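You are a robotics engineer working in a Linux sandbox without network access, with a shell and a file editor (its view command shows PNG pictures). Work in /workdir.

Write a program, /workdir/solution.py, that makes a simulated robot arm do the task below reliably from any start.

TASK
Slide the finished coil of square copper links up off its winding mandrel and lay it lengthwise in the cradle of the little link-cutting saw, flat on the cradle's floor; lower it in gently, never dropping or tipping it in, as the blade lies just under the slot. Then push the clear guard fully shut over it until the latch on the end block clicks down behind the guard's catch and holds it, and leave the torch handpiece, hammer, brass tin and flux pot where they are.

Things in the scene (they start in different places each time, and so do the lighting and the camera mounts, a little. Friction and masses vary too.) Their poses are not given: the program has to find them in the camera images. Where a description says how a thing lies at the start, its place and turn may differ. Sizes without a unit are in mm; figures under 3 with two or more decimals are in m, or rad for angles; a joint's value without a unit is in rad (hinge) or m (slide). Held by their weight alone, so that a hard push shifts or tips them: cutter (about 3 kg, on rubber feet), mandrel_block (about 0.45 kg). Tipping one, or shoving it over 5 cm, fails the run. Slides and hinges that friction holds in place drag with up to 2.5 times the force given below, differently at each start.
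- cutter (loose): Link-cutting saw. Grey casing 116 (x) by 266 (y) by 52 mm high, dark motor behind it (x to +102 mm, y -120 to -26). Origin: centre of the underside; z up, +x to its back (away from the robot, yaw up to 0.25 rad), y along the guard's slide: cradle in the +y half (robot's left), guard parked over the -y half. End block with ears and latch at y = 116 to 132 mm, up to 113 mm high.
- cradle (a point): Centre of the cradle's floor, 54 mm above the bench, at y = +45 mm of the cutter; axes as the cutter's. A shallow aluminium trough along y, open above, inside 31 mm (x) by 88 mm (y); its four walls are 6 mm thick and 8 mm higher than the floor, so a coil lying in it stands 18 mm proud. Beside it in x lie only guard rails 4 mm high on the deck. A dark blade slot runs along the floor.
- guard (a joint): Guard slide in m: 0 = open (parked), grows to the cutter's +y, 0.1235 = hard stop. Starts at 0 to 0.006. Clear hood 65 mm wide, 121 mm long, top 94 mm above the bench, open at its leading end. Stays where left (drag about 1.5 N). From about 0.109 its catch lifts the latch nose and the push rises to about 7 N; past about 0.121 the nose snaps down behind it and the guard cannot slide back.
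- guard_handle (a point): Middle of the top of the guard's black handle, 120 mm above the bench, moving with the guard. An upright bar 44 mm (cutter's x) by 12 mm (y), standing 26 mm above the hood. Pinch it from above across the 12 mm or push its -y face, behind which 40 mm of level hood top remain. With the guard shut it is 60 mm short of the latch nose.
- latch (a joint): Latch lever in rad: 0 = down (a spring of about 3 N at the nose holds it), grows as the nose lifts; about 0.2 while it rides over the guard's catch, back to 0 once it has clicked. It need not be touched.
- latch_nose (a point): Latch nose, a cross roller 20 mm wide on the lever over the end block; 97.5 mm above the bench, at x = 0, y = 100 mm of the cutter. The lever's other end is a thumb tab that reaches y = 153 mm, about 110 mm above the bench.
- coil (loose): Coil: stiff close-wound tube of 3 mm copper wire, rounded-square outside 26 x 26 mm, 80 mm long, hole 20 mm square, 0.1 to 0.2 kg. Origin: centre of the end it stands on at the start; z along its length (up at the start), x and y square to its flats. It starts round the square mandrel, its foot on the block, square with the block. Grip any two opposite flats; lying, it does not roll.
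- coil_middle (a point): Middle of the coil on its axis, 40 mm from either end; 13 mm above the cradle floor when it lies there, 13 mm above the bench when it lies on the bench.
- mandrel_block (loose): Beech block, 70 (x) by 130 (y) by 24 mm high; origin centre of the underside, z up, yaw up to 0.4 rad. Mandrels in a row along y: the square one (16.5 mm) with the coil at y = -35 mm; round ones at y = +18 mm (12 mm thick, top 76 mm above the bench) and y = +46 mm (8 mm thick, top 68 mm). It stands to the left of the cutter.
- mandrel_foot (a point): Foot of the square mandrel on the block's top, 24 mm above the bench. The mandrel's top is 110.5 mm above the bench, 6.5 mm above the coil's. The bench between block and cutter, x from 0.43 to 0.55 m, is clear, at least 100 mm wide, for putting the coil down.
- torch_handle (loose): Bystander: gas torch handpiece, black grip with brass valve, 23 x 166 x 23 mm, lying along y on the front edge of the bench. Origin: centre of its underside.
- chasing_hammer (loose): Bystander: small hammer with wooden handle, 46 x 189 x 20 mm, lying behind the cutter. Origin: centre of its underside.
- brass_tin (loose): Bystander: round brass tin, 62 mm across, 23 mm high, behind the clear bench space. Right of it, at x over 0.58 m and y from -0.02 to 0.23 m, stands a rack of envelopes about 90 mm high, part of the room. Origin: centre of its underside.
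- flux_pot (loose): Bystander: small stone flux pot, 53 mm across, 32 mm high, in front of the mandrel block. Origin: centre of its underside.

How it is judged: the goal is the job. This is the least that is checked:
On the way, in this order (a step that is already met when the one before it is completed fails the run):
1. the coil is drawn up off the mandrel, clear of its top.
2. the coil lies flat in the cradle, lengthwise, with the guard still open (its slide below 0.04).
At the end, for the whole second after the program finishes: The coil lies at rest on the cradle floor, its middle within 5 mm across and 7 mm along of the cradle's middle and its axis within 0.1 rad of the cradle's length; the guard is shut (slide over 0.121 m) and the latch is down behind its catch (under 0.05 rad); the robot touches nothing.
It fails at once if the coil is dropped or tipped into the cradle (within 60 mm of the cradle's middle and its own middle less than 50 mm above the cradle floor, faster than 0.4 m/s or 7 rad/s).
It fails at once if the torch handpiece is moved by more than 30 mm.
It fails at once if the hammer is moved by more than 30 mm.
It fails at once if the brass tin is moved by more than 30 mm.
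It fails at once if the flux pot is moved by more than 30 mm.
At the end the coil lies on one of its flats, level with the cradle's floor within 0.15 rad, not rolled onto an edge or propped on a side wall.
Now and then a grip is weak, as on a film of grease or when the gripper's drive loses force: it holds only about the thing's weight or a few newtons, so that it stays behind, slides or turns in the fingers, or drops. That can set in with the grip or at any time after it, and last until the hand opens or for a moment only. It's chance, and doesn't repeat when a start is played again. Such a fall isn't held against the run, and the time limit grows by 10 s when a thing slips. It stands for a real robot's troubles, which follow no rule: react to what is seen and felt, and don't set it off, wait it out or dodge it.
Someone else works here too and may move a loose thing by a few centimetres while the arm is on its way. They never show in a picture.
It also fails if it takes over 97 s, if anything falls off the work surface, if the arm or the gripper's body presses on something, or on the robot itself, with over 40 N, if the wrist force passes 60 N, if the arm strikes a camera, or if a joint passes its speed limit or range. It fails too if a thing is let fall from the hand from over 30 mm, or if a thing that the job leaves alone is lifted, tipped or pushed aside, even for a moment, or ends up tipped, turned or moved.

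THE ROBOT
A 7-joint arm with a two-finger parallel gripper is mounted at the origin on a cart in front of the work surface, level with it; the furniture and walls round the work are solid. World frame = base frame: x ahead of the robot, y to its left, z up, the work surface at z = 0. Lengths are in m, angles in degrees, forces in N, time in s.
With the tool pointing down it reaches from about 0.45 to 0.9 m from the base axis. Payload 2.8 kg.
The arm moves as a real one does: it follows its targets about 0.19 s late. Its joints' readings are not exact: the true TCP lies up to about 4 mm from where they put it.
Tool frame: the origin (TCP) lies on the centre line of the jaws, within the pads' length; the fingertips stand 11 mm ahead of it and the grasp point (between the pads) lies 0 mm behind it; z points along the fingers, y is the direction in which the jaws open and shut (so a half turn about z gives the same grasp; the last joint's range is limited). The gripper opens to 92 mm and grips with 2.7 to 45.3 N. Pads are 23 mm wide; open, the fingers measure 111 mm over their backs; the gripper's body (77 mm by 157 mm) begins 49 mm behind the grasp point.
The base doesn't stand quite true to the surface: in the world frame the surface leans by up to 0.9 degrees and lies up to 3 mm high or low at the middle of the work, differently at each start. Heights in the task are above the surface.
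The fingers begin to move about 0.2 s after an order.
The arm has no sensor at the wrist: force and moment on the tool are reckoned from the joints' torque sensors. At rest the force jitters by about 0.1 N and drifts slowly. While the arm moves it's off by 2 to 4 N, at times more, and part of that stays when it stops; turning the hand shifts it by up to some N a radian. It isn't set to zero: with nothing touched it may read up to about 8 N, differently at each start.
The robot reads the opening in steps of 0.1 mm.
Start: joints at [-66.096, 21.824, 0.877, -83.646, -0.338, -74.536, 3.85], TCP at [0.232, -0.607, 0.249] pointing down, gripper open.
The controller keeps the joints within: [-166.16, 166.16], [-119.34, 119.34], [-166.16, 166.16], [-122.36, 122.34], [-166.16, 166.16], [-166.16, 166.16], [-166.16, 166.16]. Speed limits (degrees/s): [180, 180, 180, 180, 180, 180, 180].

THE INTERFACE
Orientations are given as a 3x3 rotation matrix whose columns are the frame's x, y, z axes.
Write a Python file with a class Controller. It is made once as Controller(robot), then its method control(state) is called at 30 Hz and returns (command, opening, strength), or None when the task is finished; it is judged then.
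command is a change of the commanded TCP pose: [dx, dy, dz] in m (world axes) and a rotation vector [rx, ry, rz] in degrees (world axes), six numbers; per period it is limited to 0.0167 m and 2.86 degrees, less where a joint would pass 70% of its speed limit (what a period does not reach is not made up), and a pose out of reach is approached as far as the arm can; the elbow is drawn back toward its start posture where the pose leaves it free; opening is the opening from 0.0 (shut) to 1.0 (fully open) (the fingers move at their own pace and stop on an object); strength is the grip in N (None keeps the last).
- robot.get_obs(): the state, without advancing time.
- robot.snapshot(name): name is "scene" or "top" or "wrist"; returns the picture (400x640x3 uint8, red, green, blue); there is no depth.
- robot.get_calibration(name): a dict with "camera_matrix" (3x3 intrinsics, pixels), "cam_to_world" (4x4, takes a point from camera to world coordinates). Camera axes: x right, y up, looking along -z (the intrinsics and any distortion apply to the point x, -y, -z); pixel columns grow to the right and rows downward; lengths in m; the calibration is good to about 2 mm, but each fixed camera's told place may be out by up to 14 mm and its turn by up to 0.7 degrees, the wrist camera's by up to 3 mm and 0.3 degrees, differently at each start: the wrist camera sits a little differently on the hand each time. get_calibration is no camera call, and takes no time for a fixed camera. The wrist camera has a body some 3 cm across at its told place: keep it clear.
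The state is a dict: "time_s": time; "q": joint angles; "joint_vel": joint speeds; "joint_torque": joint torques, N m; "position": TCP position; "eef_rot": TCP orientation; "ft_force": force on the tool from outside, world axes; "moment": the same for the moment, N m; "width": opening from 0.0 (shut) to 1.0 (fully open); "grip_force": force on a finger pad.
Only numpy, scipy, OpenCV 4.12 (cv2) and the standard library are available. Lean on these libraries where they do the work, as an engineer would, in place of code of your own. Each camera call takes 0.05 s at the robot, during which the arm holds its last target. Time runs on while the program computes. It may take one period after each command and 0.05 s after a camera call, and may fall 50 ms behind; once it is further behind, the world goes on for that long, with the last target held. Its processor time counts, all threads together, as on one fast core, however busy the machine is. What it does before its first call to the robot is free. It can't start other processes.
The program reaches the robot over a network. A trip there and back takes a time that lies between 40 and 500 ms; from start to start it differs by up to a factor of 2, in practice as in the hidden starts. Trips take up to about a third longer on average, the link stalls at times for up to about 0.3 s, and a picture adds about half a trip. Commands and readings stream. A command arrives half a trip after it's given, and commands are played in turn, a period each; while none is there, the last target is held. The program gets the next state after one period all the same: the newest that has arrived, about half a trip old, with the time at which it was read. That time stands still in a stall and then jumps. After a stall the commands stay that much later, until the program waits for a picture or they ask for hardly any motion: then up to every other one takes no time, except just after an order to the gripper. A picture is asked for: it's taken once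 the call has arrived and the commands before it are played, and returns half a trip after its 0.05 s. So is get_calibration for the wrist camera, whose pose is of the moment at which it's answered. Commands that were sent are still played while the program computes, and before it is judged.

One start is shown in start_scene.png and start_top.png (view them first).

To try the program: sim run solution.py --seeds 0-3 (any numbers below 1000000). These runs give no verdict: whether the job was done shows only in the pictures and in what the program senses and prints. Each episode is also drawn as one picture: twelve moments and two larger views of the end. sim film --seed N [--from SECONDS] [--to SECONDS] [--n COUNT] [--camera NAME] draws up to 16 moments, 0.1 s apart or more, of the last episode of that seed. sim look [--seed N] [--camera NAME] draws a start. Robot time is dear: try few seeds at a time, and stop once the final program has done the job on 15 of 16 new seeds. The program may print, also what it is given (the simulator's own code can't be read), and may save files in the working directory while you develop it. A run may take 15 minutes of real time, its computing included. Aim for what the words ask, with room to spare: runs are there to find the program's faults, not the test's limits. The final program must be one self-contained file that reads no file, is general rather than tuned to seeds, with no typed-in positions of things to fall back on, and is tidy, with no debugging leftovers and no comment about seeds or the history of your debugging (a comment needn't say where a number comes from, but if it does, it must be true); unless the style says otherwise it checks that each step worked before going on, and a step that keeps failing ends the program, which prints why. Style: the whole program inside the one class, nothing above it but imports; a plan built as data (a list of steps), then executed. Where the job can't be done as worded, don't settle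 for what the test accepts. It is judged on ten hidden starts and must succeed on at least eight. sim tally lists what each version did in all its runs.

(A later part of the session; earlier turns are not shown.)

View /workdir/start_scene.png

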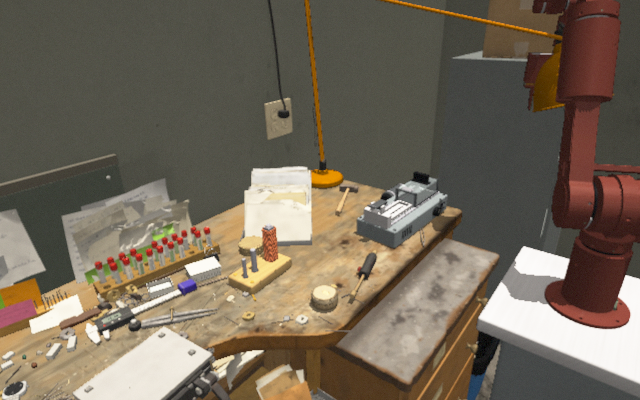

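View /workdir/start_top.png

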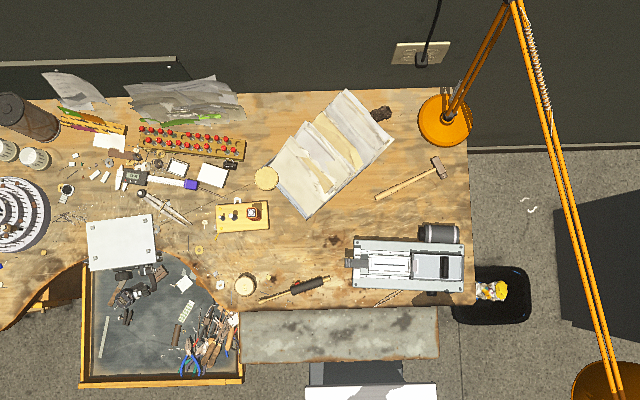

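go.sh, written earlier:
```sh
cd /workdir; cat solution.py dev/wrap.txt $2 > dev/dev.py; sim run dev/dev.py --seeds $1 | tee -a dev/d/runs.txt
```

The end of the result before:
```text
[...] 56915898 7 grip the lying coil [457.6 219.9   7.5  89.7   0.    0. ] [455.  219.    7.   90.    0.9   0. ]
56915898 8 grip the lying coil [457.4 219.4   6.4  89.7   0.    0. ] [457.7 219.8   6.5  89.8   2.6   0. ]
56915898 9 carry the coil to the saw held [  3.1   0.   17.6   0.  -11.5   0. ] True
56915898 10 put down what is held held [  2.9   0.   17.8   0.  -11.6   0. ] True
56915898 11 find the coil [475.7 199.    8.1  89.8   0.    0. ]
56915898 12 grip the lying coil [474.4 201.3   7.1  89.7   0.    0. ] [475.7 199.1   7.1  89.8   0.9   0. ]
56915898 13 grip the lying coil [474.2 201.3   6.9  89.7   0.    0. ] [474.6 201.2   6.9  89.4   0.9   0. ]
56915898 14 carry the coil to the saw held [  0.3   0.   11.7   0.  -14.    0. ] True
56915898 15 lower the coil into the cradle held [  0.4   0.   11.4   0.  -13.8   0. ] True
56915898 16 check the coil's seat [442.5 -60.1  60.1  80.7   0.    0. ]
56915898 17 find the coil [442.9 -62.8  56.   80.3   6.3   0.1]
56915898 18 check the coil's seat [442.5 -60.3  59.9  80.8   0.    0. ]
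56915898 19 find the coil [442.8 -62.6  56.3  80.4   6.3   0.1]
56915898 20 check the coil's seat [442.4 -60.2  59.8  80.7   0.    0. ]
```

```bash
cd /workdir; python3 - <<'E'
from dev.ed import *
rep("(0.045, 0.100), (0.0555,)","(0.045, 0.0998), (0.0545,)")
rep("(-0.125, 0.125), (0.052,)","(-0.124, 0.124), (0.051,)")
rep("np.arange(-0.24, 0.241, 0.015)","np.arange(-16, 17) * 0.015")
rep("options.append((strength.max(), pitch, scales","options.append((strength.max() * (1.06 if pitch == 0 else 1.0), pitch, scales")
between("        in_coil = np.linalg.inv(self.held)\n        if not (0.006","    def cradle_hand",'''        if self.clearance(self.cradle_hand(), self.obstacles(), self.NARROW_OPENING) == 0:
            raise self.Failure("it has shifted too far in the fingers")

''')
rep("short > 0.0045","short > 0.0055")
rep("        hand = self.cradle_hand()\n        height = hand[2, 3] + self.CARRY","        hand = self.cradle_hand()\n        height = hand[2, 3] + self.CARRY")
save()
E
bash dev/go.sh 11;  python3 -m dev.v 56915898; python3 - <<'E'
from dev.v import *
L,V=load('56915898')
for n,st,tg,op in [l for l in L if 'push' in l[0]][60::2]: print('%.2f'%st['time_s'],(tg[:3]*1e3).round(1),(st['position']*1e3).round(1),st['ft_force'].round(1))
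cv2.imwrite('/tmp/b.png',cv2.resize(V[-1]['img'][:360,200:460,::-1],None,fx=4,fy=4,interpolation=cv2.INTER_CUBIC))
E
```

View /tmp/b.png

```text
seed 11: ran (56.07 s, 0.68 s of it while the program computed)
  peaks (forces smoothed over 0.04 s; joint_speed as a share of its limit): {'wrist_N': 12.6, 'joint_speed': 0.46}
  printed:
    key 56915898
    0.5 calibrate the wrist camera 
    0.5 survey the bench 
    4.7 cross over the lamp 
    7.5 find the saw  saw 434.2 -105.3 -1.1 -8.4 0.0 0.0
    11.0 find the coil  coil 542.4 286.0 52.7 75.5 90.0 0.0
    17.4 grip the standing coil  coil 541.0 288.3 58.8 75.5 90.0 0.0 tcp/coil -20.0 0.0 7.5 0.0 -25.8 0.0 w 26.0
    20.3 draw the coil up  tcp/coil -21.8 0.0 6.5 0.0 -25.8 0.0 w 26.0
       touch -1.7
    28.7 lay the coil on the bench  coil 455.0 219.2 8.8 90.0 0.0 0.0
    33.8 grip the lying coil  coil 457.2 220.2 8.3 89.9 0.0 0.0 tcp/coil -0.0 0.0 11.3 0.0 -11.5 0.0 w 25.8
    37.5 carry the coil to the saw  saw 433.7 -106.8 -8.5 -8.6 0.0 0.0 tcp/coil 3.0 0.0 14.4 0.0 -11.5 0.0 w 25.8
       touch 2.5
    42.3 lower the coil into the cradle  coil/saw 1.5 45.7 69.5 90.1 0.0 -0.1
    44.7 check the coil's seat  saw 434.2 -105.8 -8.5 -8.6 0.0 0.0 coil/saw 2.0 47.4 69.9 89.5 0.0 0.0
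    52.9 push the guard shut  saw 434.2 -105.8 -8.5 -8.6 0.0 0.0
    54.6 check the latch  saw 434.2 -105.8 -8.5 -8.6 0.0 0.0
    54.6 s: the coil is in the cradle and the guard is latched.
seed 11 drawn, picture: /workdir/pics/film_19_11.png
1 run
46.77 [ 417.  -219.4  123.5] [ 418.5 -219.5  132.6] [ 0.9  3.2 -1. ]
46.83 [ 417.  -219.4  119.5] [ 418.4 -219.5  132.6] [ 0.7  3.1 -0.8]
46.89 [ 417.  -219.4  115.7] [ 418.4 -219.6  132.6] [ 0.6  3.2 -0.8]
46.97 [ 417.  -219.4  112.9] [ 418.5 -219.6  132.1] [ 0.6  3.5 -0.4]
47.03 [ 417.  -219.4  110.9] [ 418.5 -219.6  131. ] [ 0.2  2.8 -0.9]
47.10 [ 417.  -219.4  109.7] [ 418.6 -219.6  129.6] [0.1 3.2 0. ]
47.17 [ 417.  -219.4  109.5] [ 418.6 -219.8  127.4] [ 0.3  3.2 -0. ]
47.23 [ 417.  -219.4  109.5] [ 418.4 -220.   124.1] [ 0.2  3.  -0.3]
47.30 [ 417.  -219.4  109.5] [ 418.3 -219.9  120.5] [-1.   3.9  0. ]
47.37 [ 417.  -219.4  109.5] [ 418.3 -219.7  117.3] [-0.9  3.3  0.2]
47.39 [ 417.  -219.4  109.5] [ 418.3 -219.7  116.3] [-0.9  3.  -0.6]
47.50 [ 417.  -219.4  109.5] [ 418.3 -219.7  113. ] [-0.5  3.2 -0.6]
47.56 [ 417.  -219.4  109.5] [ 418.3 -219.6  112. ] [-0.4  3.4 -0.6]
47.63 [ 417.  -219.4  109.5] [ 418.5 -219.4  111.4] [-0.6  4.  -0.6]
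47.71 [ 417.  -219.4  109.5] [ 418.6 -219.4  110.9] [-0.3  4.1 -0.8]
47.77 [ 417.  -219.4  109.5] [ 418.5 -219.4  110.6] [-0.   4.1 -0.6]
47.80 [ 417.  -219.4  109.5] [ 418.4 -219.4  110.4] [-0.2  4.3 -0.8]
47.91 [ 417.  -219.4  109.5] [ 418.2 -219.5  109.8] [-0.1  4.3 -1. ]
47.96 [ 417.  -219.4  109.5] [ 418.2 -219.4  109.6] [ 0.1  4.1 -0.9]
48.02 [ 417.1 -218.8  109.5] [ 418.2 -219.5  109.7] [ 0.1  4.5 -0.7]
48.09 [ 417.4 -217.2  109.5] [ 418.2 -219.5  109.9] [-0.  4. -1.]
48.16 [ 417.7 -214.8  109.5] [ 418.3 -219.6  110.2] [ 0.   4.3 -1.2]
48.23 [ 418.2 -211.5  109.5] [ 418.3 -219.5  110.3] [-0.1  4.1 -1.1]
48.30 [ 418.8 -207.6  109.5] [ 418.3 -219.6  110.5] [-0.4  4.3 -1. ]
48.38 [ 419.4 -203.6  109.5] [ 418.3 -219.4  110.6] [-0.2  4.2 -0.8]
48.42 [ 420.  -199.7  109.5] [ 418.4 -219.   110.6] [ 0.   4.  -0.7]
48.50 [ 420.6 -195.7  109.5] [ 418.6 -217.7  110.7] [-0.2  4.3 -1. ]
48.57 [ 421.2 -191.8  109.5] [ 418.6 -216.3  110.7] [-0.2  3.5 -0.8]
48.63 [ 421.8 -187.8  109.5] [ 418.9 -213.9  110.7] [-0.4  3.8 -0.7]
48.70 [ 422.4 -183.8  109.5] [ 419.4 -210.6  110.7] [ 0.6  4.  -0.3]
48.75 [ 423.  -179.9  109.5] [ 419.9 -207.8  110.8] [-0.9  3.3 -0.5]
48.83 [ 423.6 -175.9  109.5] [ 420.6 -203.5  110.8] [-1.2  3.5  0.2]
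48.91 [ 424.2 -172.   109.5] [ 420.8 -201.4  111. ] [ 0.7  0.4 -2. ]
48.97 [ 424.8 -168.   109.5] [ 421.  -198.9  111.1] [ 1.  -0.1 -2.7]
49.01 [ 425.4 -164.1  109.5] [ 421.4 -196.4  111.1] [ 2.1 -0.5 -3.3]
49.10 [ 426.  -160.1  109.5] [ 422.5 -189.3  110.8] [ 1.5  0.5 -2.3]
49.17 [ 426.6 -156.2  109.5] [ 423.4 -184.2  110.6] [ 1.   0.3 -3.6]
49.23 [ 427.2 -152.2  109.5] [ 424.1 -179.6  110.5] [ 0.8 -0.2 -3.7]
49.29 [ 427.8 -148.2  109.5] [ 424.6 -175.9  110.5] [ 0.3  0.2 -3.8]
49.37 [ 428.4 -144.3  109.5] [ 425.1 -171.6  110.5] [ 0.6 -0.3 -4.7]
49.42 [ 429.  -140.3  109.5] [ 425.6 -168.3  110.6] [ 0.7  0.7 -4.3]
49.50 [ 429.6 -136.4  109.5] [ 426.3 -163.5  110.5] [ 0.1  0.1 -3.6]
49.57 [ 430.2 -132.4  109.5] [ 426.9 -159.4  110.5] [-0.4  0.4 -3.7]
49.60 [ 430.8 -128.5  109.5] [ 427.2 -157.4  110.5] [-0.4  0.5 -4. ]
49.68 [ 431.4 -124.5  109.5] [ 428.  -152.3  110.5] [-1.2 -0.3 -3.5]
49.73 [ 432.  -120.6  109.5] [ 428.4 -149.3  110.5] [-1.5  0.4 -3.9]
49.80 [ 432.6 -116.6  109.5] [ 429.1 -145.3  110.5] [-1.6 -0.1 -5. ]
49.89 [ 433.1 -112.6  109.5] [ 429.9 -139.9  110.5] [-1.2  0.3 -3.7]
49.97 [ 433.7 -108.7  109.5] [ 430.6 -135.4  110.5] [-0.9  0.1 -4.3]
50.01 [ 434.3 -104.7  109.5] [ 431.  -132.9  110.6] [-0.8  0.5 -4.2]
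50.10 [ 434.9 -100.8  109.5] [ 431.9 -127.5  110.6] [-0.6  0.  -4. ]
50.17 [435.4 -97.6 109.5] [ 432.5 -123.5  110.6] [-0.7  0.  -3.9]
50.23 [435.8 -95.3 109.5] [ 433.1 -119.5  110.6] [-1.2 -0.2 -4.1]
50.29 [436.  -93.9 109.5] [ 433.7 -116.1  110.7] [-1.5 -0.6 -4.6]
50.37 [436.1 -93.4 109.5] [ 434.4 -111.6  110.6] [-1.1  1.  -3.6]
50.44 [436.1 -93.1 109.5] [ 435.1 -107.2  110.6] [-1.3  0.5 -4.6]
50.48 [436.2 -92.7 109.5] [ 435.5 -104.8  110.7] [-1.   0.4 -4. ]
50.58 [436.2 -92.2 109.5] [ 436.3 -100.1  110.7] [-0.8  1.1 -4.2]
50.63 [436.3 -91.7 109.5] [436.6 -97.8 110.7] [-1.1  0.6 -4.5]
50.70 [436.4 -91.3 109.5] [436.9 -95.8 110.7] [-1.3  0.6 -4.2]
50.77 [436.4 -90.8 109.5] [437.1 -95.  110.7] [-1.8 -1.7 -4.2]
50.83 [436.5 -90.4 109.5] [437.2 -94.8 110.8] [-2.4 -2.3 -4.3]
50.91 [436.6 -89.9 109.5] [437.1 -94.7 110.7] [-2.1 -3.  -4.3]
50.96 [436.6 -89.4 109.5] [437.2 -94.6 110.7] [-2.3 -3.5 -4.6]
51.01 [436.7 -89.  109.5] [437.2 -94.4 110.7] [-2.1 -3.2 -4.5]
51.10 [436.8 -88.5 109.5] [437.2 -94.1 110.7] [-2.1 -3.4 -4.6]
51.16 [436.9 -88.1 109.5] [437.3 -93.7 110.7] [-1.9 -3.7 -4.5]
51.23 [436.9 -87.6 109.5] [437.3 -93.3 110.7] [-2.5 -3.9 -4.4]
51.29 [437.  -87.1 109.5] [437.4 -93.  110.7] [-1.8 -3.6 -5. ]
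51.38 [437.1 -86.7 109.5] [437.5 -92.4 110.7] [-1.8 -3.8 -5.2]
51.42 [437.1 -86.2 109.5] [437.5 -92.2 110.7] [-1.7 -4.1 -5.3]
51.50 [437.2 -85.7 109.5] [437.6 -91.7 110.7] [-1.8 -4.4 -5.5]
51.56 [437.3 -85.3 109.5] [437.8 -91.3 110.7] [-2.  -4.1 -5.5]
51.63 [437.3 -84.8 109.5] [438.  -90.7 110.7] [-1.5 -3.9 -5.2]
51.67 [437.4 -84.4 109.5] [438.1 -90.3 110.7] [-1.7 -4.  -5.5]
51.77 [437.5 -83.9 109.5] [438.2 -89.6 110.7] [-1.2 -3.8 -6.1]
51.83 [437.6 -83.4 109.5] [438.4 -89.2 110.7] [-1.1 -3.7 -6.1]
51.90 [437.6 -83.  109.5] [438.5 -88.6 110.7] [-1.3 -3.7 -6.3]
51.96 [437.7 -82.5 109.5] [438.6 -88.2 110.7] [-1.1 -3.6 -6.9]
52.03 [437.8 -82.1 109.5] [438.7 -87.7 110.7] [-1.1 -3.2 -6.5]
52.09 [437.8 -81.6 109.5] [438.7 -87.2 110.7] [-1.1 -3.1 -6.3]
52.17 [437.9 -81.1 109.5] [438.8 -86.7 110.7] [-0.6 -3.5 -6.1]
52.23 [438.  -80.7 109.5] [438.9 -86.3 110.7] [ 0.1 -3.1 -6. ]
52.30 [438.  -80.5 109.5] [438.9 -85.8 110.7] [-0.  -3.5 -5.9]
52.35 [437.6 -83.3 109.5] [439.  -85.5 110.7] [ 0.2 -2.9 -5.8]
52.43 [436.9 -87.6 111.6] [439.1 -84.9 110.7] [ 0.4 -3.  -6.2]
52.48 [436.3 -92.  117.3] [439.1 -84.5 110.7] [ 0.2 -2.8 -6.6]
52.55 [435.6 -96.4 126.2] [439.2 -84.1 110.7] [ 0.4 -2.5 -6.8]
52.62 [435.1 -99.9 135.6] [439.2 -83.7 110.7] [ 0.4 -2.2 -7.1]
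52.69 [ 435.  -100.3  144.3] [439.2 -83.7 110.7] [ 0.4 -1.6 -7.1]
52.77 [ 435.  -100.3  149.8] [438.4 -83.9 111.4] [ 0.5  1.4 -3.7]
52.83 [ 435.  -100.3  151.5] [437.8 -83.8 114. ] [-0.   2.3 -2.7]
```

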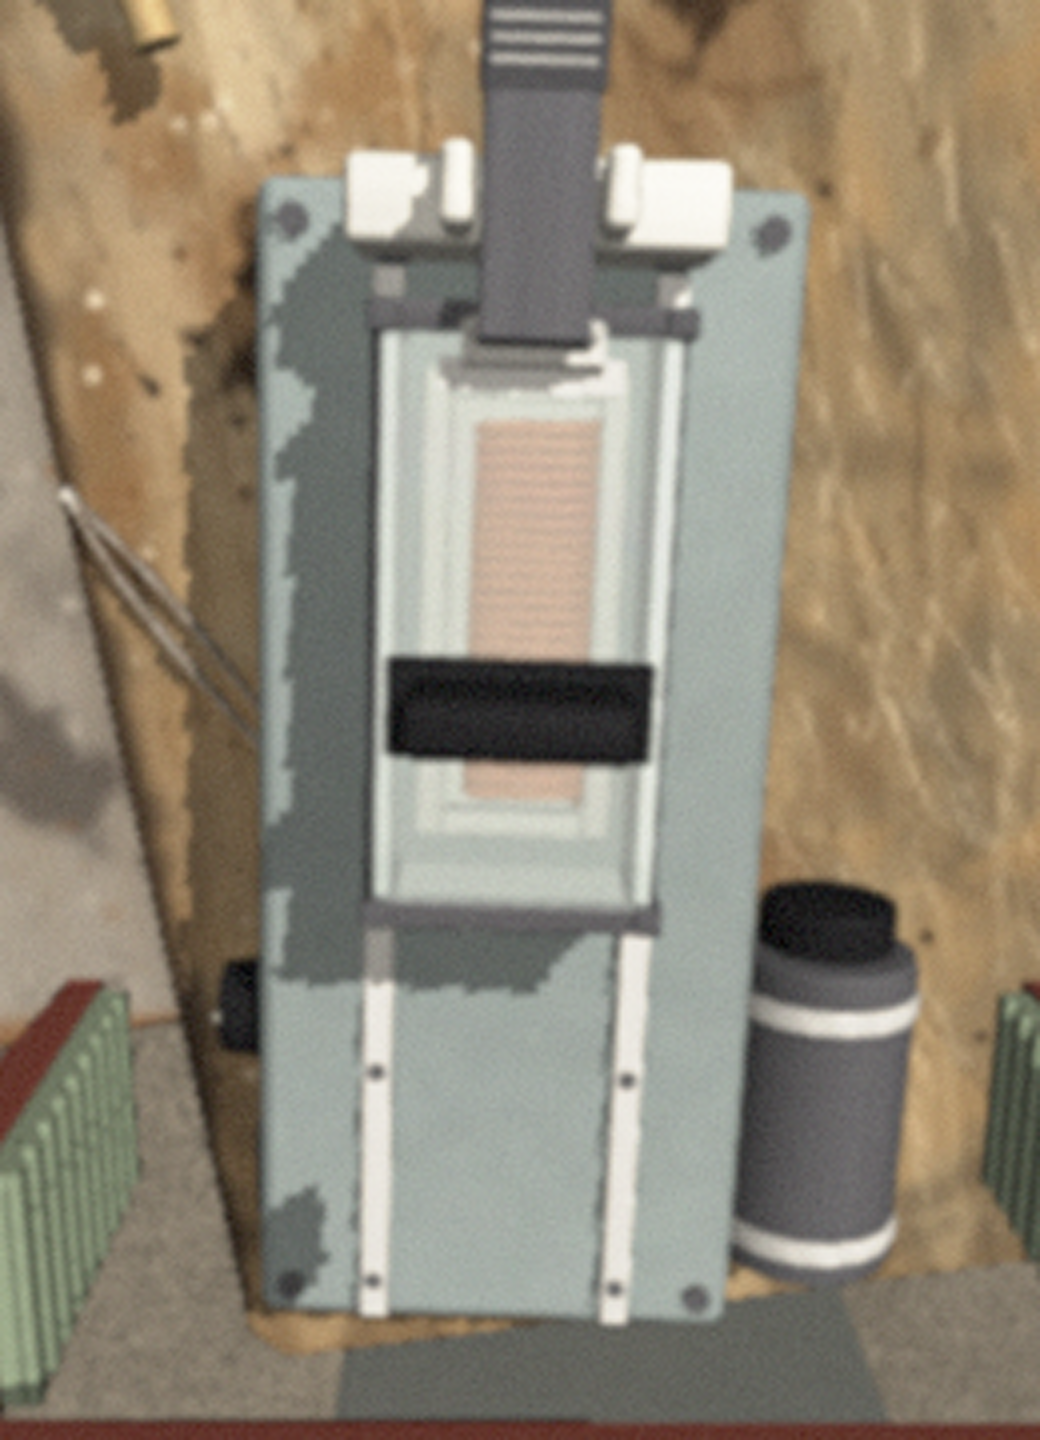

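```bash
cd /workdir; python3 - <<'E'
from dev.ed import *
rep("HANDLE_BACK = -0.0895","HANDLE_BACK = -0.085")
rep("22.0, 4.5, 15.0","22.0, 4.5, 14.0")
between("        stopped = yield from self.move([pushing(self.GUARD_TRAVEL - 0.008)]","    def check_latch",'''        stopped = yield from self.move([pushing(self.GUARD_TRAVEL - 0.005)], 0.06, self.STOP_FORCE)
        if not stopped:
            stopped = yield from self.move([pushing(self.GUARD_TRAVEL + 0.015)], 0.007, self.STOP_FORCE, rest)
        slide = (np.linalg.inv(self.saw) @ self.hand())[1, 3] + ahead - self.HANDLE_BACK
        print('slide',slide,stopped)
        yield from self.travel([pushing(slide - 0.018)], speed=0.06, limit=np.inf)
        yield from self.rise(0.16)
        if not stopped or slide < self.GUARD_TRAVEL - 0.005:
            raise self.Failure(f"it jams after {slide * 1000:.0f} mm" if stopped else "its stop was not felt")

''')
rep('''        hand, half = self.hand(), self.width() / 2
        view =''','''        self.target[:3] = self.state["position"]
        hand, half = self.hand(), self.width() / 2
        view =''')
save()
E
python3 - <<'E'
from dev.v import *
L,V=load('56915898');c,v=mk(V[-1]);s=c.fit_saw(v,c.saw,.03);print(s[:3,3])
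for p,z in [((376,1072),.0545),((627,1080),.0545),((372,1280),.0545),((614,1288),.0545),((389,657),.097),((653,665),.097),((389,755),.097),((648,765),.097),((535,342),.103),((400,300),.094)]:
    q=c.unproject(v,((p[0]+.5)/4-.5+200,(p[1]+.5)/4-.5),s[2,3]+z);print(c.apply(np.linalg.inv(s),q)*1e3)
E
bash dev/go.sh 0,2; 
```

```text
seed 0: ran (73.06 s, 0.59 s of it while the program computed)
  peaks (forces smoothed over 0.04 s; joint_speed as a share of its limit): {'wrist_N': 19.78, 'joint_speed': 0.47}
  printed:
    key ad7b33ab
    0.4 calibrate the wrist camera 
    0.5 survey the bench 
    4.8 cross over the lamp 
    6.8 find the saw  saw 461.8 -138.3 -1.2 11.1 0.0 0.0
    9.6 find the coil  coil 573.1 252.4 65.7 81.1 90.0 0.0
    15.3 grip the standing coil  coil 572.9 252.6 66.9 81.1 90.0 0.0 tcp/coil -20.0 0.0 7.5 0.0 -25.8 0.0 w 26.0
    17.9 draw the coil up  tcp/coil -18.8 0.0 5.6 0.0 -25.8 0.0 w 26.0
       touch 0.1
    26.0 lay the coil on the bench  coil 472.0 173.0 14.8 90.0 0.0 0.0
    31.5 grip the lying coil  coil 473.3 171.7 15.0 89.5 0.0 0.0 tcp/coil 0.0 0.0 9.5 0.0 0.0 0.0 w 26.0
    35.4 carry the coil to the saw  saw 461.7 -138.7 -1.2 10.8 0.0 0.0 tcp/coil -0.0 0.0 9.5 0.0 0.0 0.0 w 26.0
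       touch -1.2
    40.5 lower the coil into the cradle  coil/saw 1.0 44.4 65.8 90.0 0.1 -0.3
    42.5 check the coil's seat  saw 462.2 -138.2 -0.9 11.0 0.0 0.0 coil/saw 0.9 45.2 65.4 90.5 0.0 0.0
    slide 0.13183178900566117 False
    52.4 s: could not push the guard shut: its stop was not felt
    slide 0.13260848316823765 False
    62.1 s: could not push the guard shut: its stop was not felt
    slide 0.13244217888833254 False
    71.5 s: could not push the guard shut: its stop was not felt
    Stopped: 'push the guard shut' failed 3 times.
seed 2: ran (78.43 s, 0.72 s of it while the program computed)
  peaks (forces smoothed over 0.04 s; joint_speed as a share of its limit): {'wrist_N': 18.23, 'joint_speed': 0.5}; upsets: ['cutter was moved 19 mm at 36.9 s']
  printed:
    key 17cf46bc
    0.7 calibrate the wrist camera 
    0.7 survey the bench 
    5.0 cross over the lamp 
    7.2 find the saw  saw 459.1 -112.4 -4.5 -12.0 0.0 0.0
    11.7 find the coil  coil 553.3 304.1 57.6 -16.3 90.0 0.0
    18.3 grip the standing coil  coil 552.1 305.7 63.6 73.7 90.0 0.0 tcp/coil -20.0 0.0 7.5 0.0 -25.8 0.0 w 26.4
    20.9 draw the coil up  tcp/coil -19.4 0.0 5.6 0.0 -25.8 0.0 w 26.4
       touch 0.6
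    29.1 lay the coil on the bench  coil 455.0 186.9 11.2 90.0 0.0 0.0
    34.5 grip the lying coil  coil 456.2 184.6 11.7 90.1 0.0 0.0 tcp/coil 0.0 0.0 9.5 0.0 0.0 0.0 w 26.0
    38.6 carry the coil to the saw  saw 474.3 -121.1 -3.3 -12.6 0.0 0.0 tcp/coil -0.1 0.0 9.2 0.0 0.0 0.0 w 26.0
       touch -4.8
    44.6 lower the coil into the cradle  coil/saw 1.9 44.8 62.2 90.1 -0.1 -0.4
    47.3 check the coil's seat  saw 479.5 -119.8 -5.6 -14.8 0.0 0.0 coil/saw 0.1 47.1 65.1 90.1 0.0 0.0
    slide 0.12872788097691704 False
    57.2 s: could not push the guard shut: its stop was not felt
    slide 0.12974059856705888 False
    67.1 s: could not push the guard shut: its stop was not felt
    slide 0.13013046575333162 False
    76.9 s: could not push the guard shut: its stop was not felt
    Stopped: 'push the guard shut' failed 3 times.
seed 0 drawn, picture: /workdir/pics/film_21_0.png
seed 2 drawn, picture: /workdir/pics/film_21_2.png
2 run
Traceback (most recent call last):
  File "<stdin>", line 2, in <module>
  File "/workdir/solution.py", line 827, in fit_saw
    raise self.Failure("the saw's screws and slot do not fit")
solution.Controller.Failure: the saw's screws and slot do not fit
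```

```bash
cd /workdir; cat > dev/plot.py <<'E'
from dev.v import *
# saw-frame traces: position (white), target (grey), force along y (red), z (green)
out=[]
for k in sys.argv[2:]:
    L,V=load(k);S=[l for l in L if sys.argv[1] in l[0]][:330];saw=V[-1]['saw'];R=saw[:3,:3]
    im=np.zeros((500,1400,3),'u1');t=np.array([l[1]['time_s'] for l in S]);t=(t-t[0])*125
    P=np.array([(l[1]['position']-saw[:3,3])@R for l in S]);T=np.array([(l[2][:3]-saw[:3,3])@R for l in S]);F=np.array([l[1]['ft_force']@R for l in S]);F-=F[len(F)//3]
    for y in range(0,500,50):cv2.line(im,(0,y),(1400,y),(50,50,50));cv2.putText(im,f'{(400-y)/10:.0f}N / slide {(500-y)/10+95:.0f}',(0,y+12),0,.4,(200,200,200))
    for y,c in((500-((P[:,1]*1e3+13.4+85)-95)*10,(255,255,255)),(500-((T[:,1]*1e3+13.4+85)-95)*10,(120,120,120)),(400+F[:,1]*10,(0,0,255)),(400-F[:,2]*10,(0,255,0))):
        cv2.polylines(im,[np.c_[t,y].astype('i4')],0,c)
    out.append(im)
cv2.imwrite('/tmp/b.png',np.vstack(out))
E
python3 -m dev.plot push ad7b33ab 17cf46bc; python3 -m dev.v 17cf46bc; python3 -m dev.f 17cf46bc 38.5 44.8 4
```

View /tmp/b.png

View /tmp/a.png

View /workdir/pics/film_21_0.png

```text
38.77 lower the co [470.1 -69.1 146.5] [468.4 -68.5 146.2] [-2.6  2.  -3.4] 0 26.0 17.7
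38.91 lower the co [475.6 -72.3 146.2] [468.3 -68.4 146. ] [-2.6  2.2 -3.5] 0 26.0 17.7
39.04 lower the co [481.9 -76.  141.3] [468.4 -68.5 146. ] [-2.5  2.3 -3.5] 0 26.0 17.7
39.17 lower the co [484.1 -77.3 130.5] [468.4 -69.2 145.8] [-3.3  2.5 -3.7] 0 26.0 17.7
39.30 lower the co [484.1 -77.3 117.2] [472.6 -71.8 145.3] [-3.6  1.1 -4.6] 0 26.0 17.7
39.42 lower the co [484.1 -77.3 103.8] [478.3 -74.7 141.7] [-2.5  0.6 -3.3] 0 26.0 17.7
39.58 lower the co [484.1 -77.3  93.5] [484.  -76.8 132.5] [-2.9  1.1 -4.2] 0 26.0 17.7
39.70 lower the co [484.1 -77.3  89.1] [485.5 -77.2 121.9] [-2.6  1.4 -3. ] 0 26.0 17.7
39.83 lower the co [484.1 -77.3  88.9] [484.1 -77.1 109.4] [-3.3  3.  -4.4] 0 26.0 17.7
39.97 lower the co [484.1 -77.3  88.9] [482.9 -77.   97.5] [-3.5  1.5 -3.9] 0 26.0 17.7
40.11 lower the co [484.1 -77.3  88.9] [483.1 -77.2  91.1] [-2.6  1.7 -4.7] 0 26.0 17.7
40.23 lower the co [484.1 -77.3  88.9] [483.3 -77.2  89.3] [-2.5  0.7 -3.7] 0 26.0 17.7
40.85 lower the co [483.7 -77.1  87.2] [483.3 -77.1  88.1] [-2.9  1.5 -4.2] 0 26.0 17.7
40.98 lower the co [484.7 -77.1  84.3] [483.3 -77.1  88.1] [-2.7  1.5 -4. ] 0 26.0 17.7
41.12 lower the co [484.7 -77.1  83. ] [483.4 -77.2  88. ] [-2.8  1.4 -4.1] 0 26.0 17.7
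41.24 lower the co [484.7 -77.1  80.3] [484.1 -77.3  87.5] [-2.7  2.  -3.7] 0 26.0 17.7
41.38 lower the co [484.7 -77.1  77.7] [484.6 -77.5  85.8] [-2.9  1.7 -4.3] 0 26.0 17.7
41.50 lower the co [484.7 -77.1  76.3] [484.8 -77.4  83.8] [-2.6  1.6 -4.4] 0 26.0 17.7
41.61 lower the co [484.7 -77.1  75.5] [484.7 -77.3  81.8] [-2.7  2.1 -4.7] 0 26.0 17.7
41.77 lower the co [484.7 -77.1  74.5] [484.7 -77.3  78.8] [-3.8  1.6 -4.1] 0 26.0 17.7
41.92 lower the co [484.7 -77.1  73.4] [484.7 -77.3  77.1] [-3.4  1.8 -4. ] 0 26.0 17.7
42.03 lower the co [484.7 -77.1  72.3] [484.8 -77.2  76.2] [-3.5  2.1 -4.2] 0 26.0 17.7
42.17 lower the co [484.7 -77.1  71.3] [484.8 -77.2  75.1] [-3.4  1.9 -3.7] 0 26.0 17.7
42.32 lower the co [484.7 -77.1  70.2] [484.8 -77.2  73.9] [-3.6  1.7 -3.2] 0 26.0 17.7
42.45 lower the co [484.7 -77.1  69.1] [484.8 -77.2  72.9] [-2.3  1.8 -2.7] 0 26.0 17.7
42.58 lower the co [484.7 -77.1  68.1] [484.8 -77.2  71.8] [-2.3  1.5 -2.2] 0 26.0 17.7
42.72 lower the co [484.7 -77.1  67. ] [484.7 -77.2  70.7] [-2.6  1.4 -2.6] 0 26.0 17.7
42.84 lower the co [484.7 -77.1  65.9] [484.9 -77.3  70.1] [-3.8  1.6  0.3] 0 26.0 17.7
42.95 lower the co [484.7 -77.1  64.9] [485.1 -77.4  69.4] [-4.1  1.  -0.1] 0 26.0 17.7
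43.12 lower the co [484.7 -77.1  63.8] [485.1 -77.3  67.9] [-3.7  1.5 -0.4] 0 26.0 17.7
43.24 lower the co [485.2 -77.3  66.9] [485.2 -77.3  66.9] [-4.1  1.4  1.1] 0 26.0 18.2
43.37 lower the co [485.2 -77.3  66.9] [485.7 -77.4  66.7] [-4.4  1.5  5.6] 0 26.1 18.3
43.52 lower the co [485.2 -77.3  66.9] [486.5 -77.7  66.5] [-4.5  2.4 10.3] 0 26.1 18.2
43.64 lower the co [485.2 -77.3  66.9] [486.5 -77.7  66.5] [-4.3  1.8  8. ] 25 26.1 17.4
43.78 lower the co [485.2 -77.3  66.9] [486.4 -77.7  66.6] [-3.9  1.4  5.5] 27 26.1 17.5
43.80 lower the co [485.2 -77.3  66.9] [486.4 -77.7  66.6] [-4.   1.4  5.4] 48 26.1 17.5
44.03 lower the co [485.2 -77.3  66.9] [486.3 -77.8  66.7] [-3.8  1.5  4.9] 48 26.1 17.6
44.18 lower the co [485.2 -77.3  66.9] [486.3 -77.7  66.7] [-3.8  1.4  4.8] 48 26.0 24.3
44.32 lower the co [485.2 -77.3  66.9] [486.3 -77.8  66.7] [-4.1  1.4  5.1] 48 26.1 3.8
44.45 lower the co [485.2 -77.3  66.9] [485.6 -77.5  66.6] [-6.   2.9  6.5] 48 28.0 4.2
44.57 lower the co [485.2 -77.3  66.9] [482.5 -75.7  66. ] [-13.3  11.2  11.2] 48 40.7 7.0
44.72 check the co [485.2 -77.3  72.8] [483.1 -75.   66.1] [-9.   7.9 11. ] 48 47.6 6.8
```

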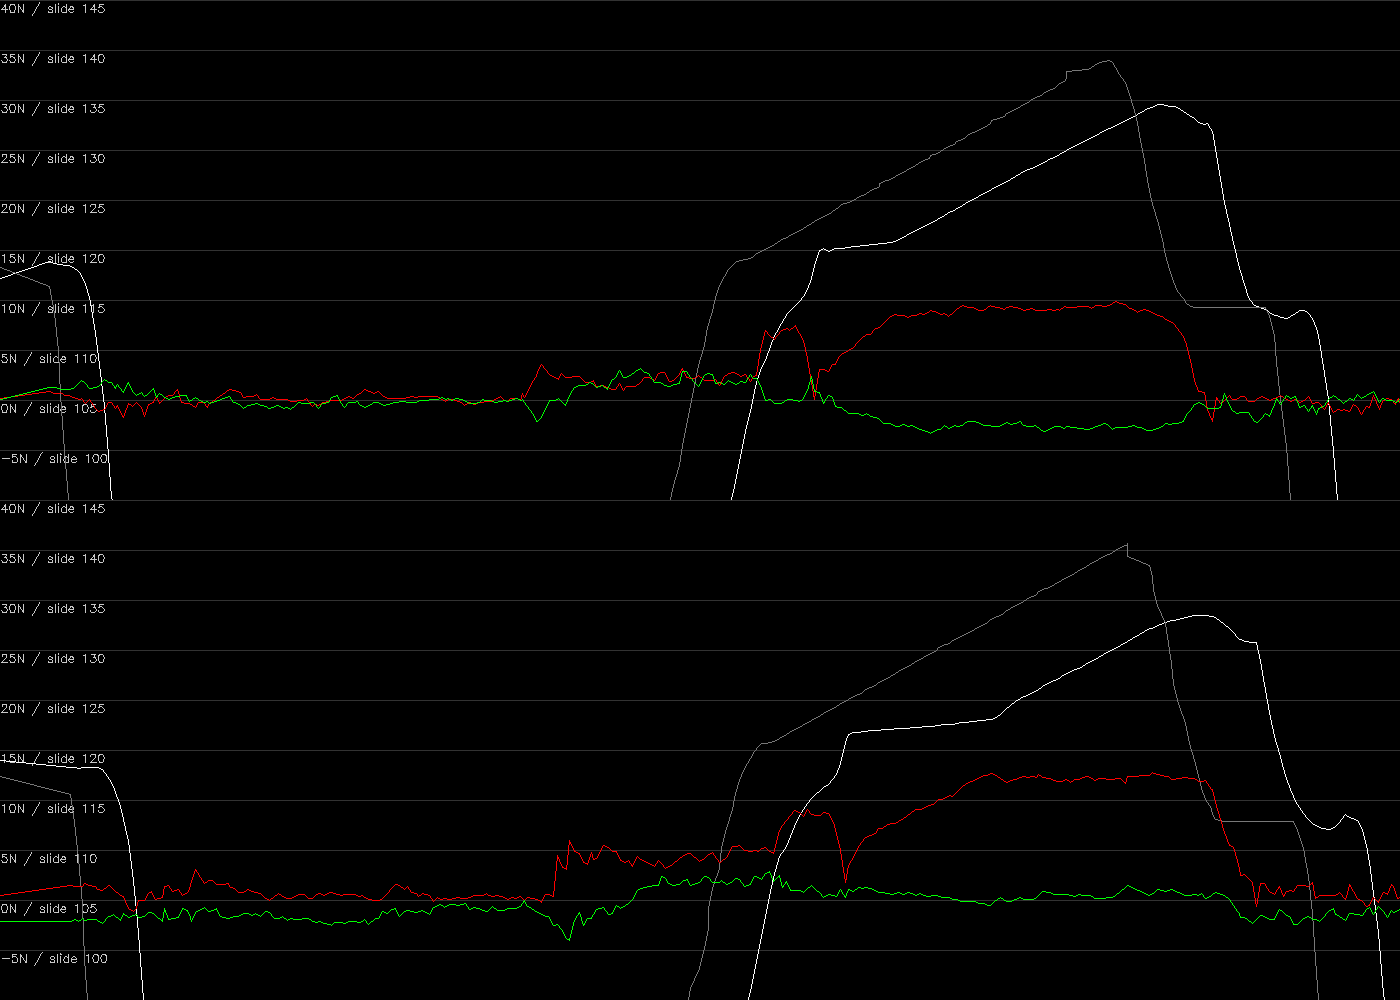

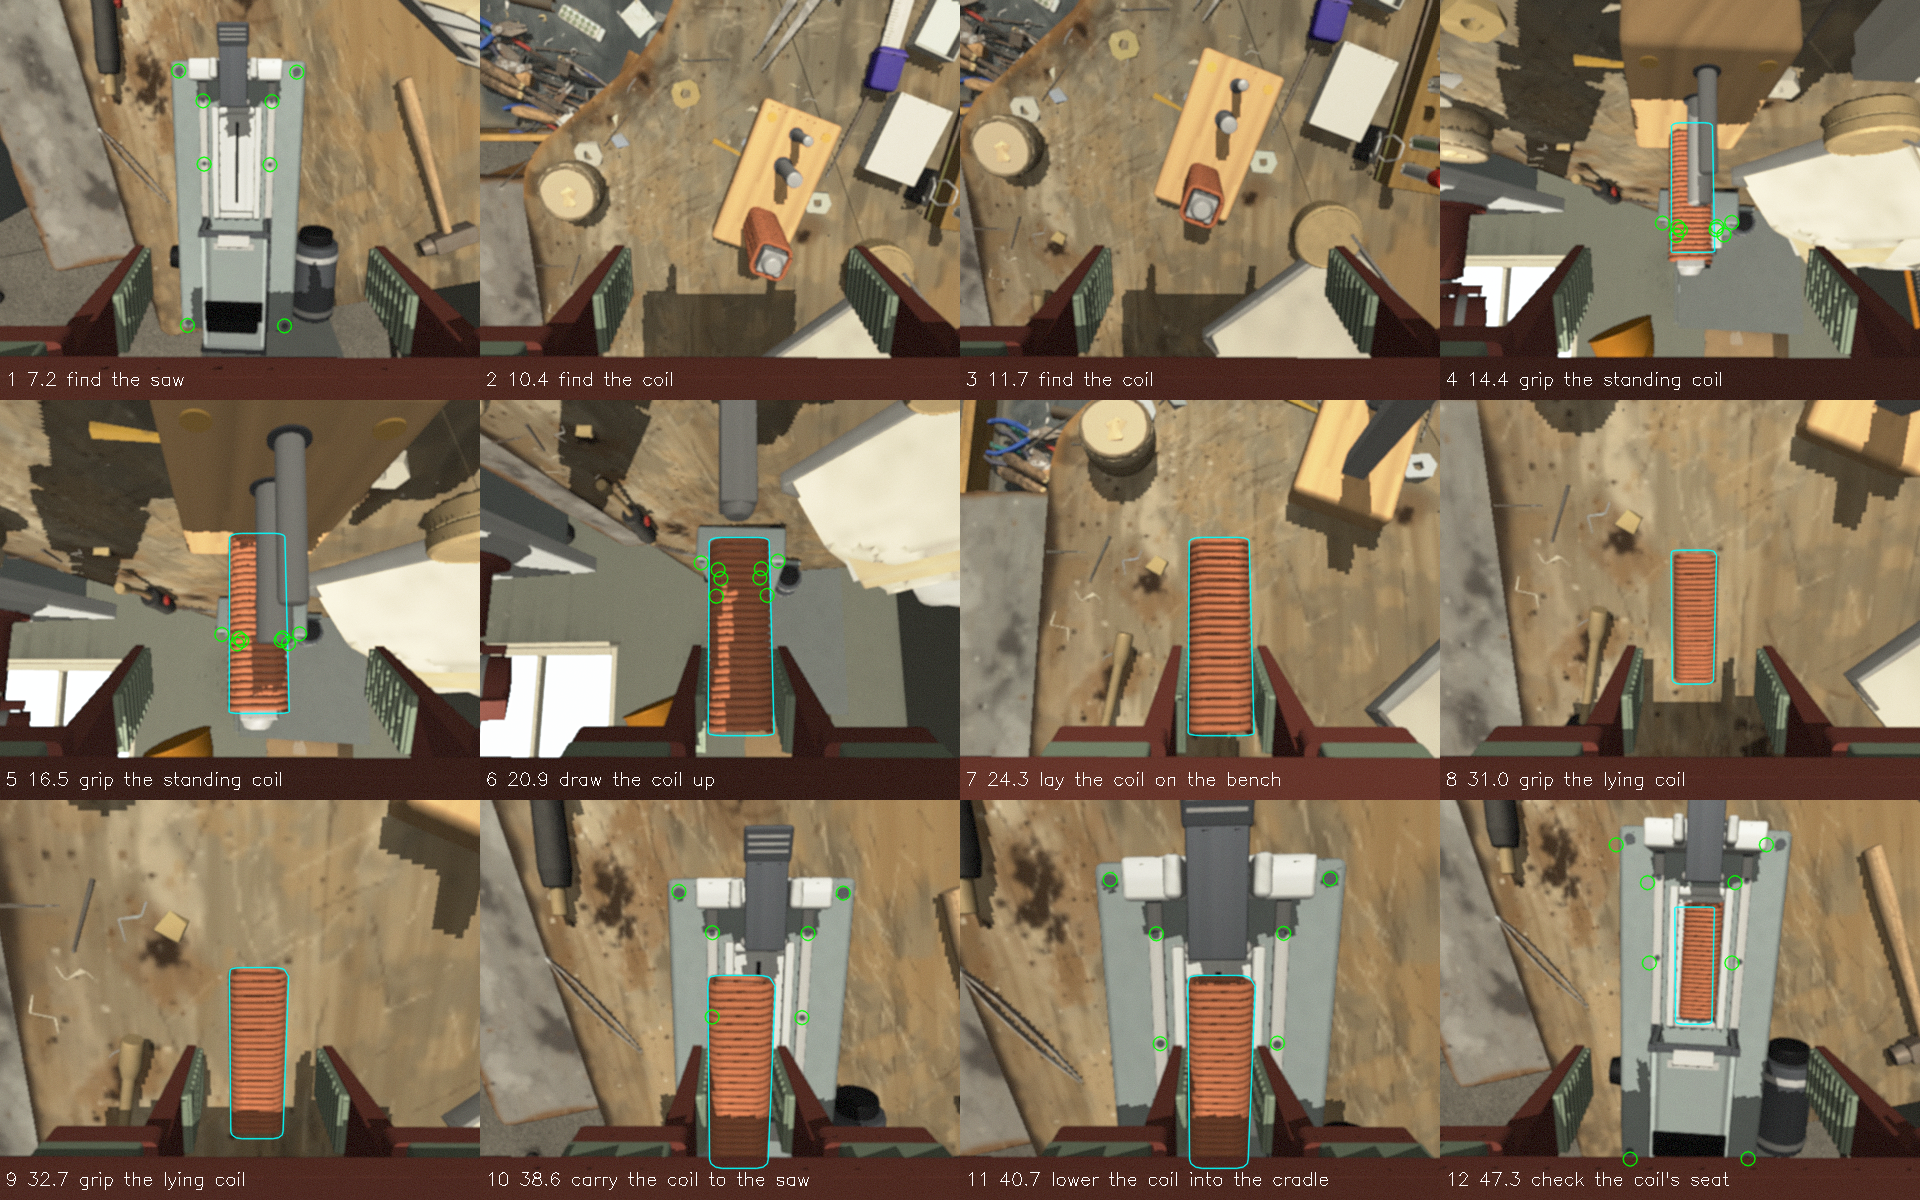

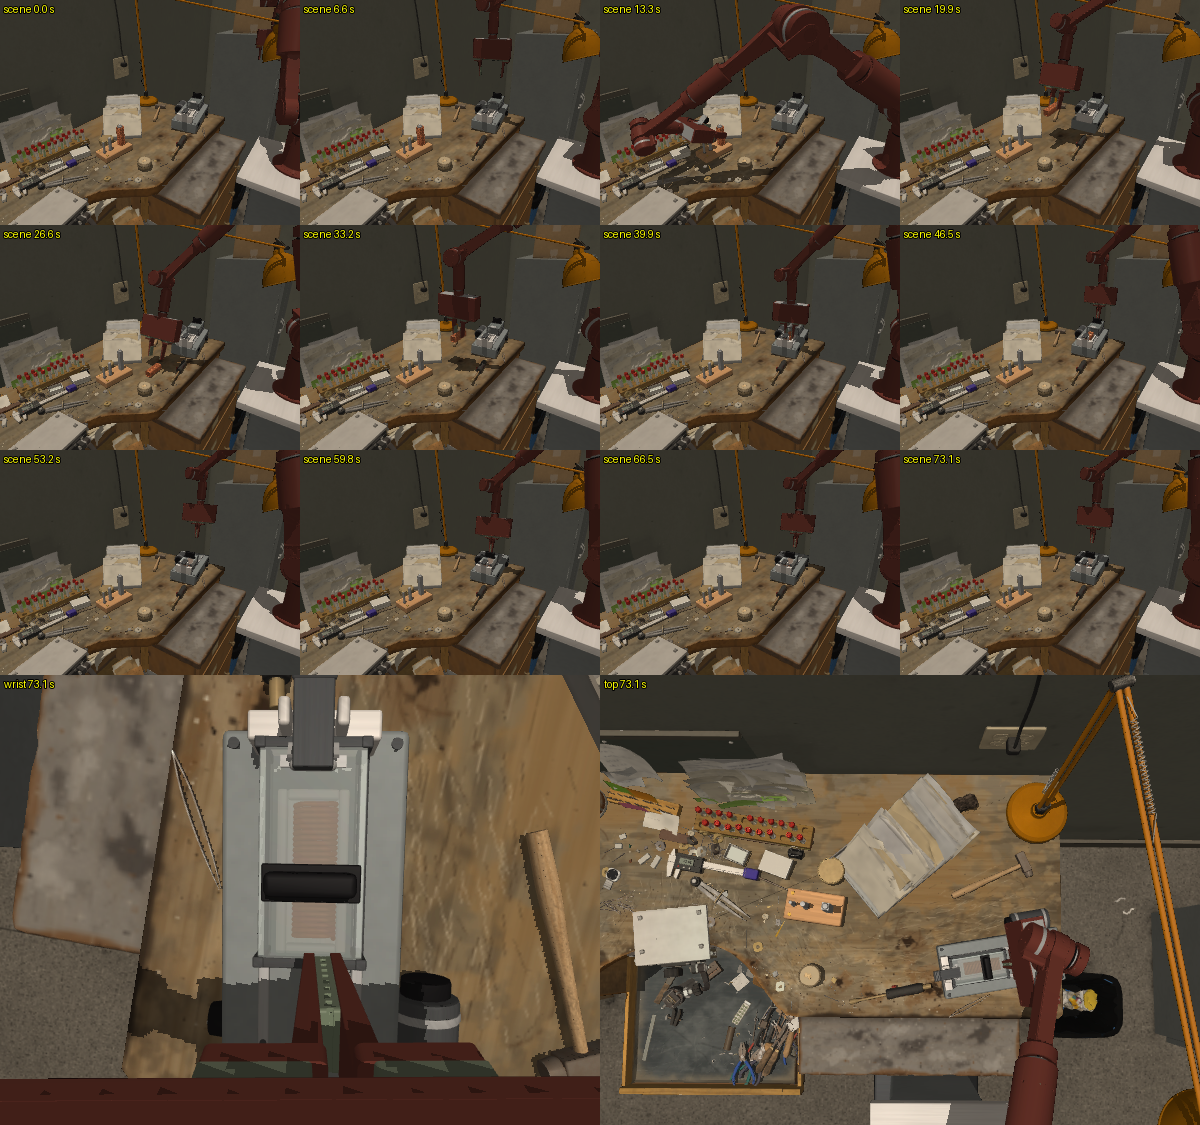

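```bash
cd /workdir; python3 - <<'E'
from dev.v import *
L,V=load('56915898');c,v=mk(V[-1])
from scipy.optimize import least_squares
px=lambda p:np.array(((p[0]+.5)/4-.5+200,(p[1]+.5)/4-.5))
U=np.array([px(p) for p in((290,1283),(290,218),(695,1298),(772,233))])
r=least_squares(lambda x:(c.project(v,c.apply(c.saw@c.pose(x[:3],x[3],0,x[4]),c.CORNER_SCREWS))-U).ravel(),np.zeros(5));print(r.x*1e3,r.fun);x=r.x;s=c.saw@c.pose(x[:3],x[3],0,x[4])
w=v._replace(camera=np.linalg.inv(s)@v.camera)
for p,z in [((376,1072),.0545),((627,1080),.0545),((372,1280),.0545),((614,1288),.0545),((389,657),.097),((653,665),.097),((389,755),.097),((648,765),.097),((535,342),.103),((400,300),.094)]:
    print(c.unproject(w,px(p),z)*1e3)
for k in('56915898','719314fa','ad7b33ab','17cf46bc'):
    L,V=load(k);c,v=mk(V[1]);s=V[2]['saw'];cv2.imwrite('/tmp/h_%s.png'%k,c.rectify(v,v.image,s@c.pose((0,0,.096)),np.array([-.05,-.14]),(400,400),.00025)[::-1,:,::-1].astype('u1'))
cv2.imwrite('/tmp/a.png',np.hstack([cv2.imread('/tmp/h_%s.png'%k) for k in('56915898','719314fa','ad7b33ab','17cf46bc')]))
E
```

```text
[  0.2447   7.0564   4.0165 -31.5643 -36.4648] [-0.0039  0.6465  0.0936 -0.1696 -0.1382 -0.6068  0.0253  0.1351]
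[-29.3964 -64.8919  54.5   ]
[ 29.7262 -65.2347  54.5   ]
[ -29.5994 -119.6843   54.5   ]
[  29.5334 -120.2343   54.5   ]
[-25.6491  39.9559  97.    ]
[24.6522 39.9404 97.    ]
[-25.3406  20.8805  97.    ]
[24.8261 20.3959 97.    ]
[ -0.3946  97.8609 103.    ]
[-24.8695 104.9253  94.    ]
```

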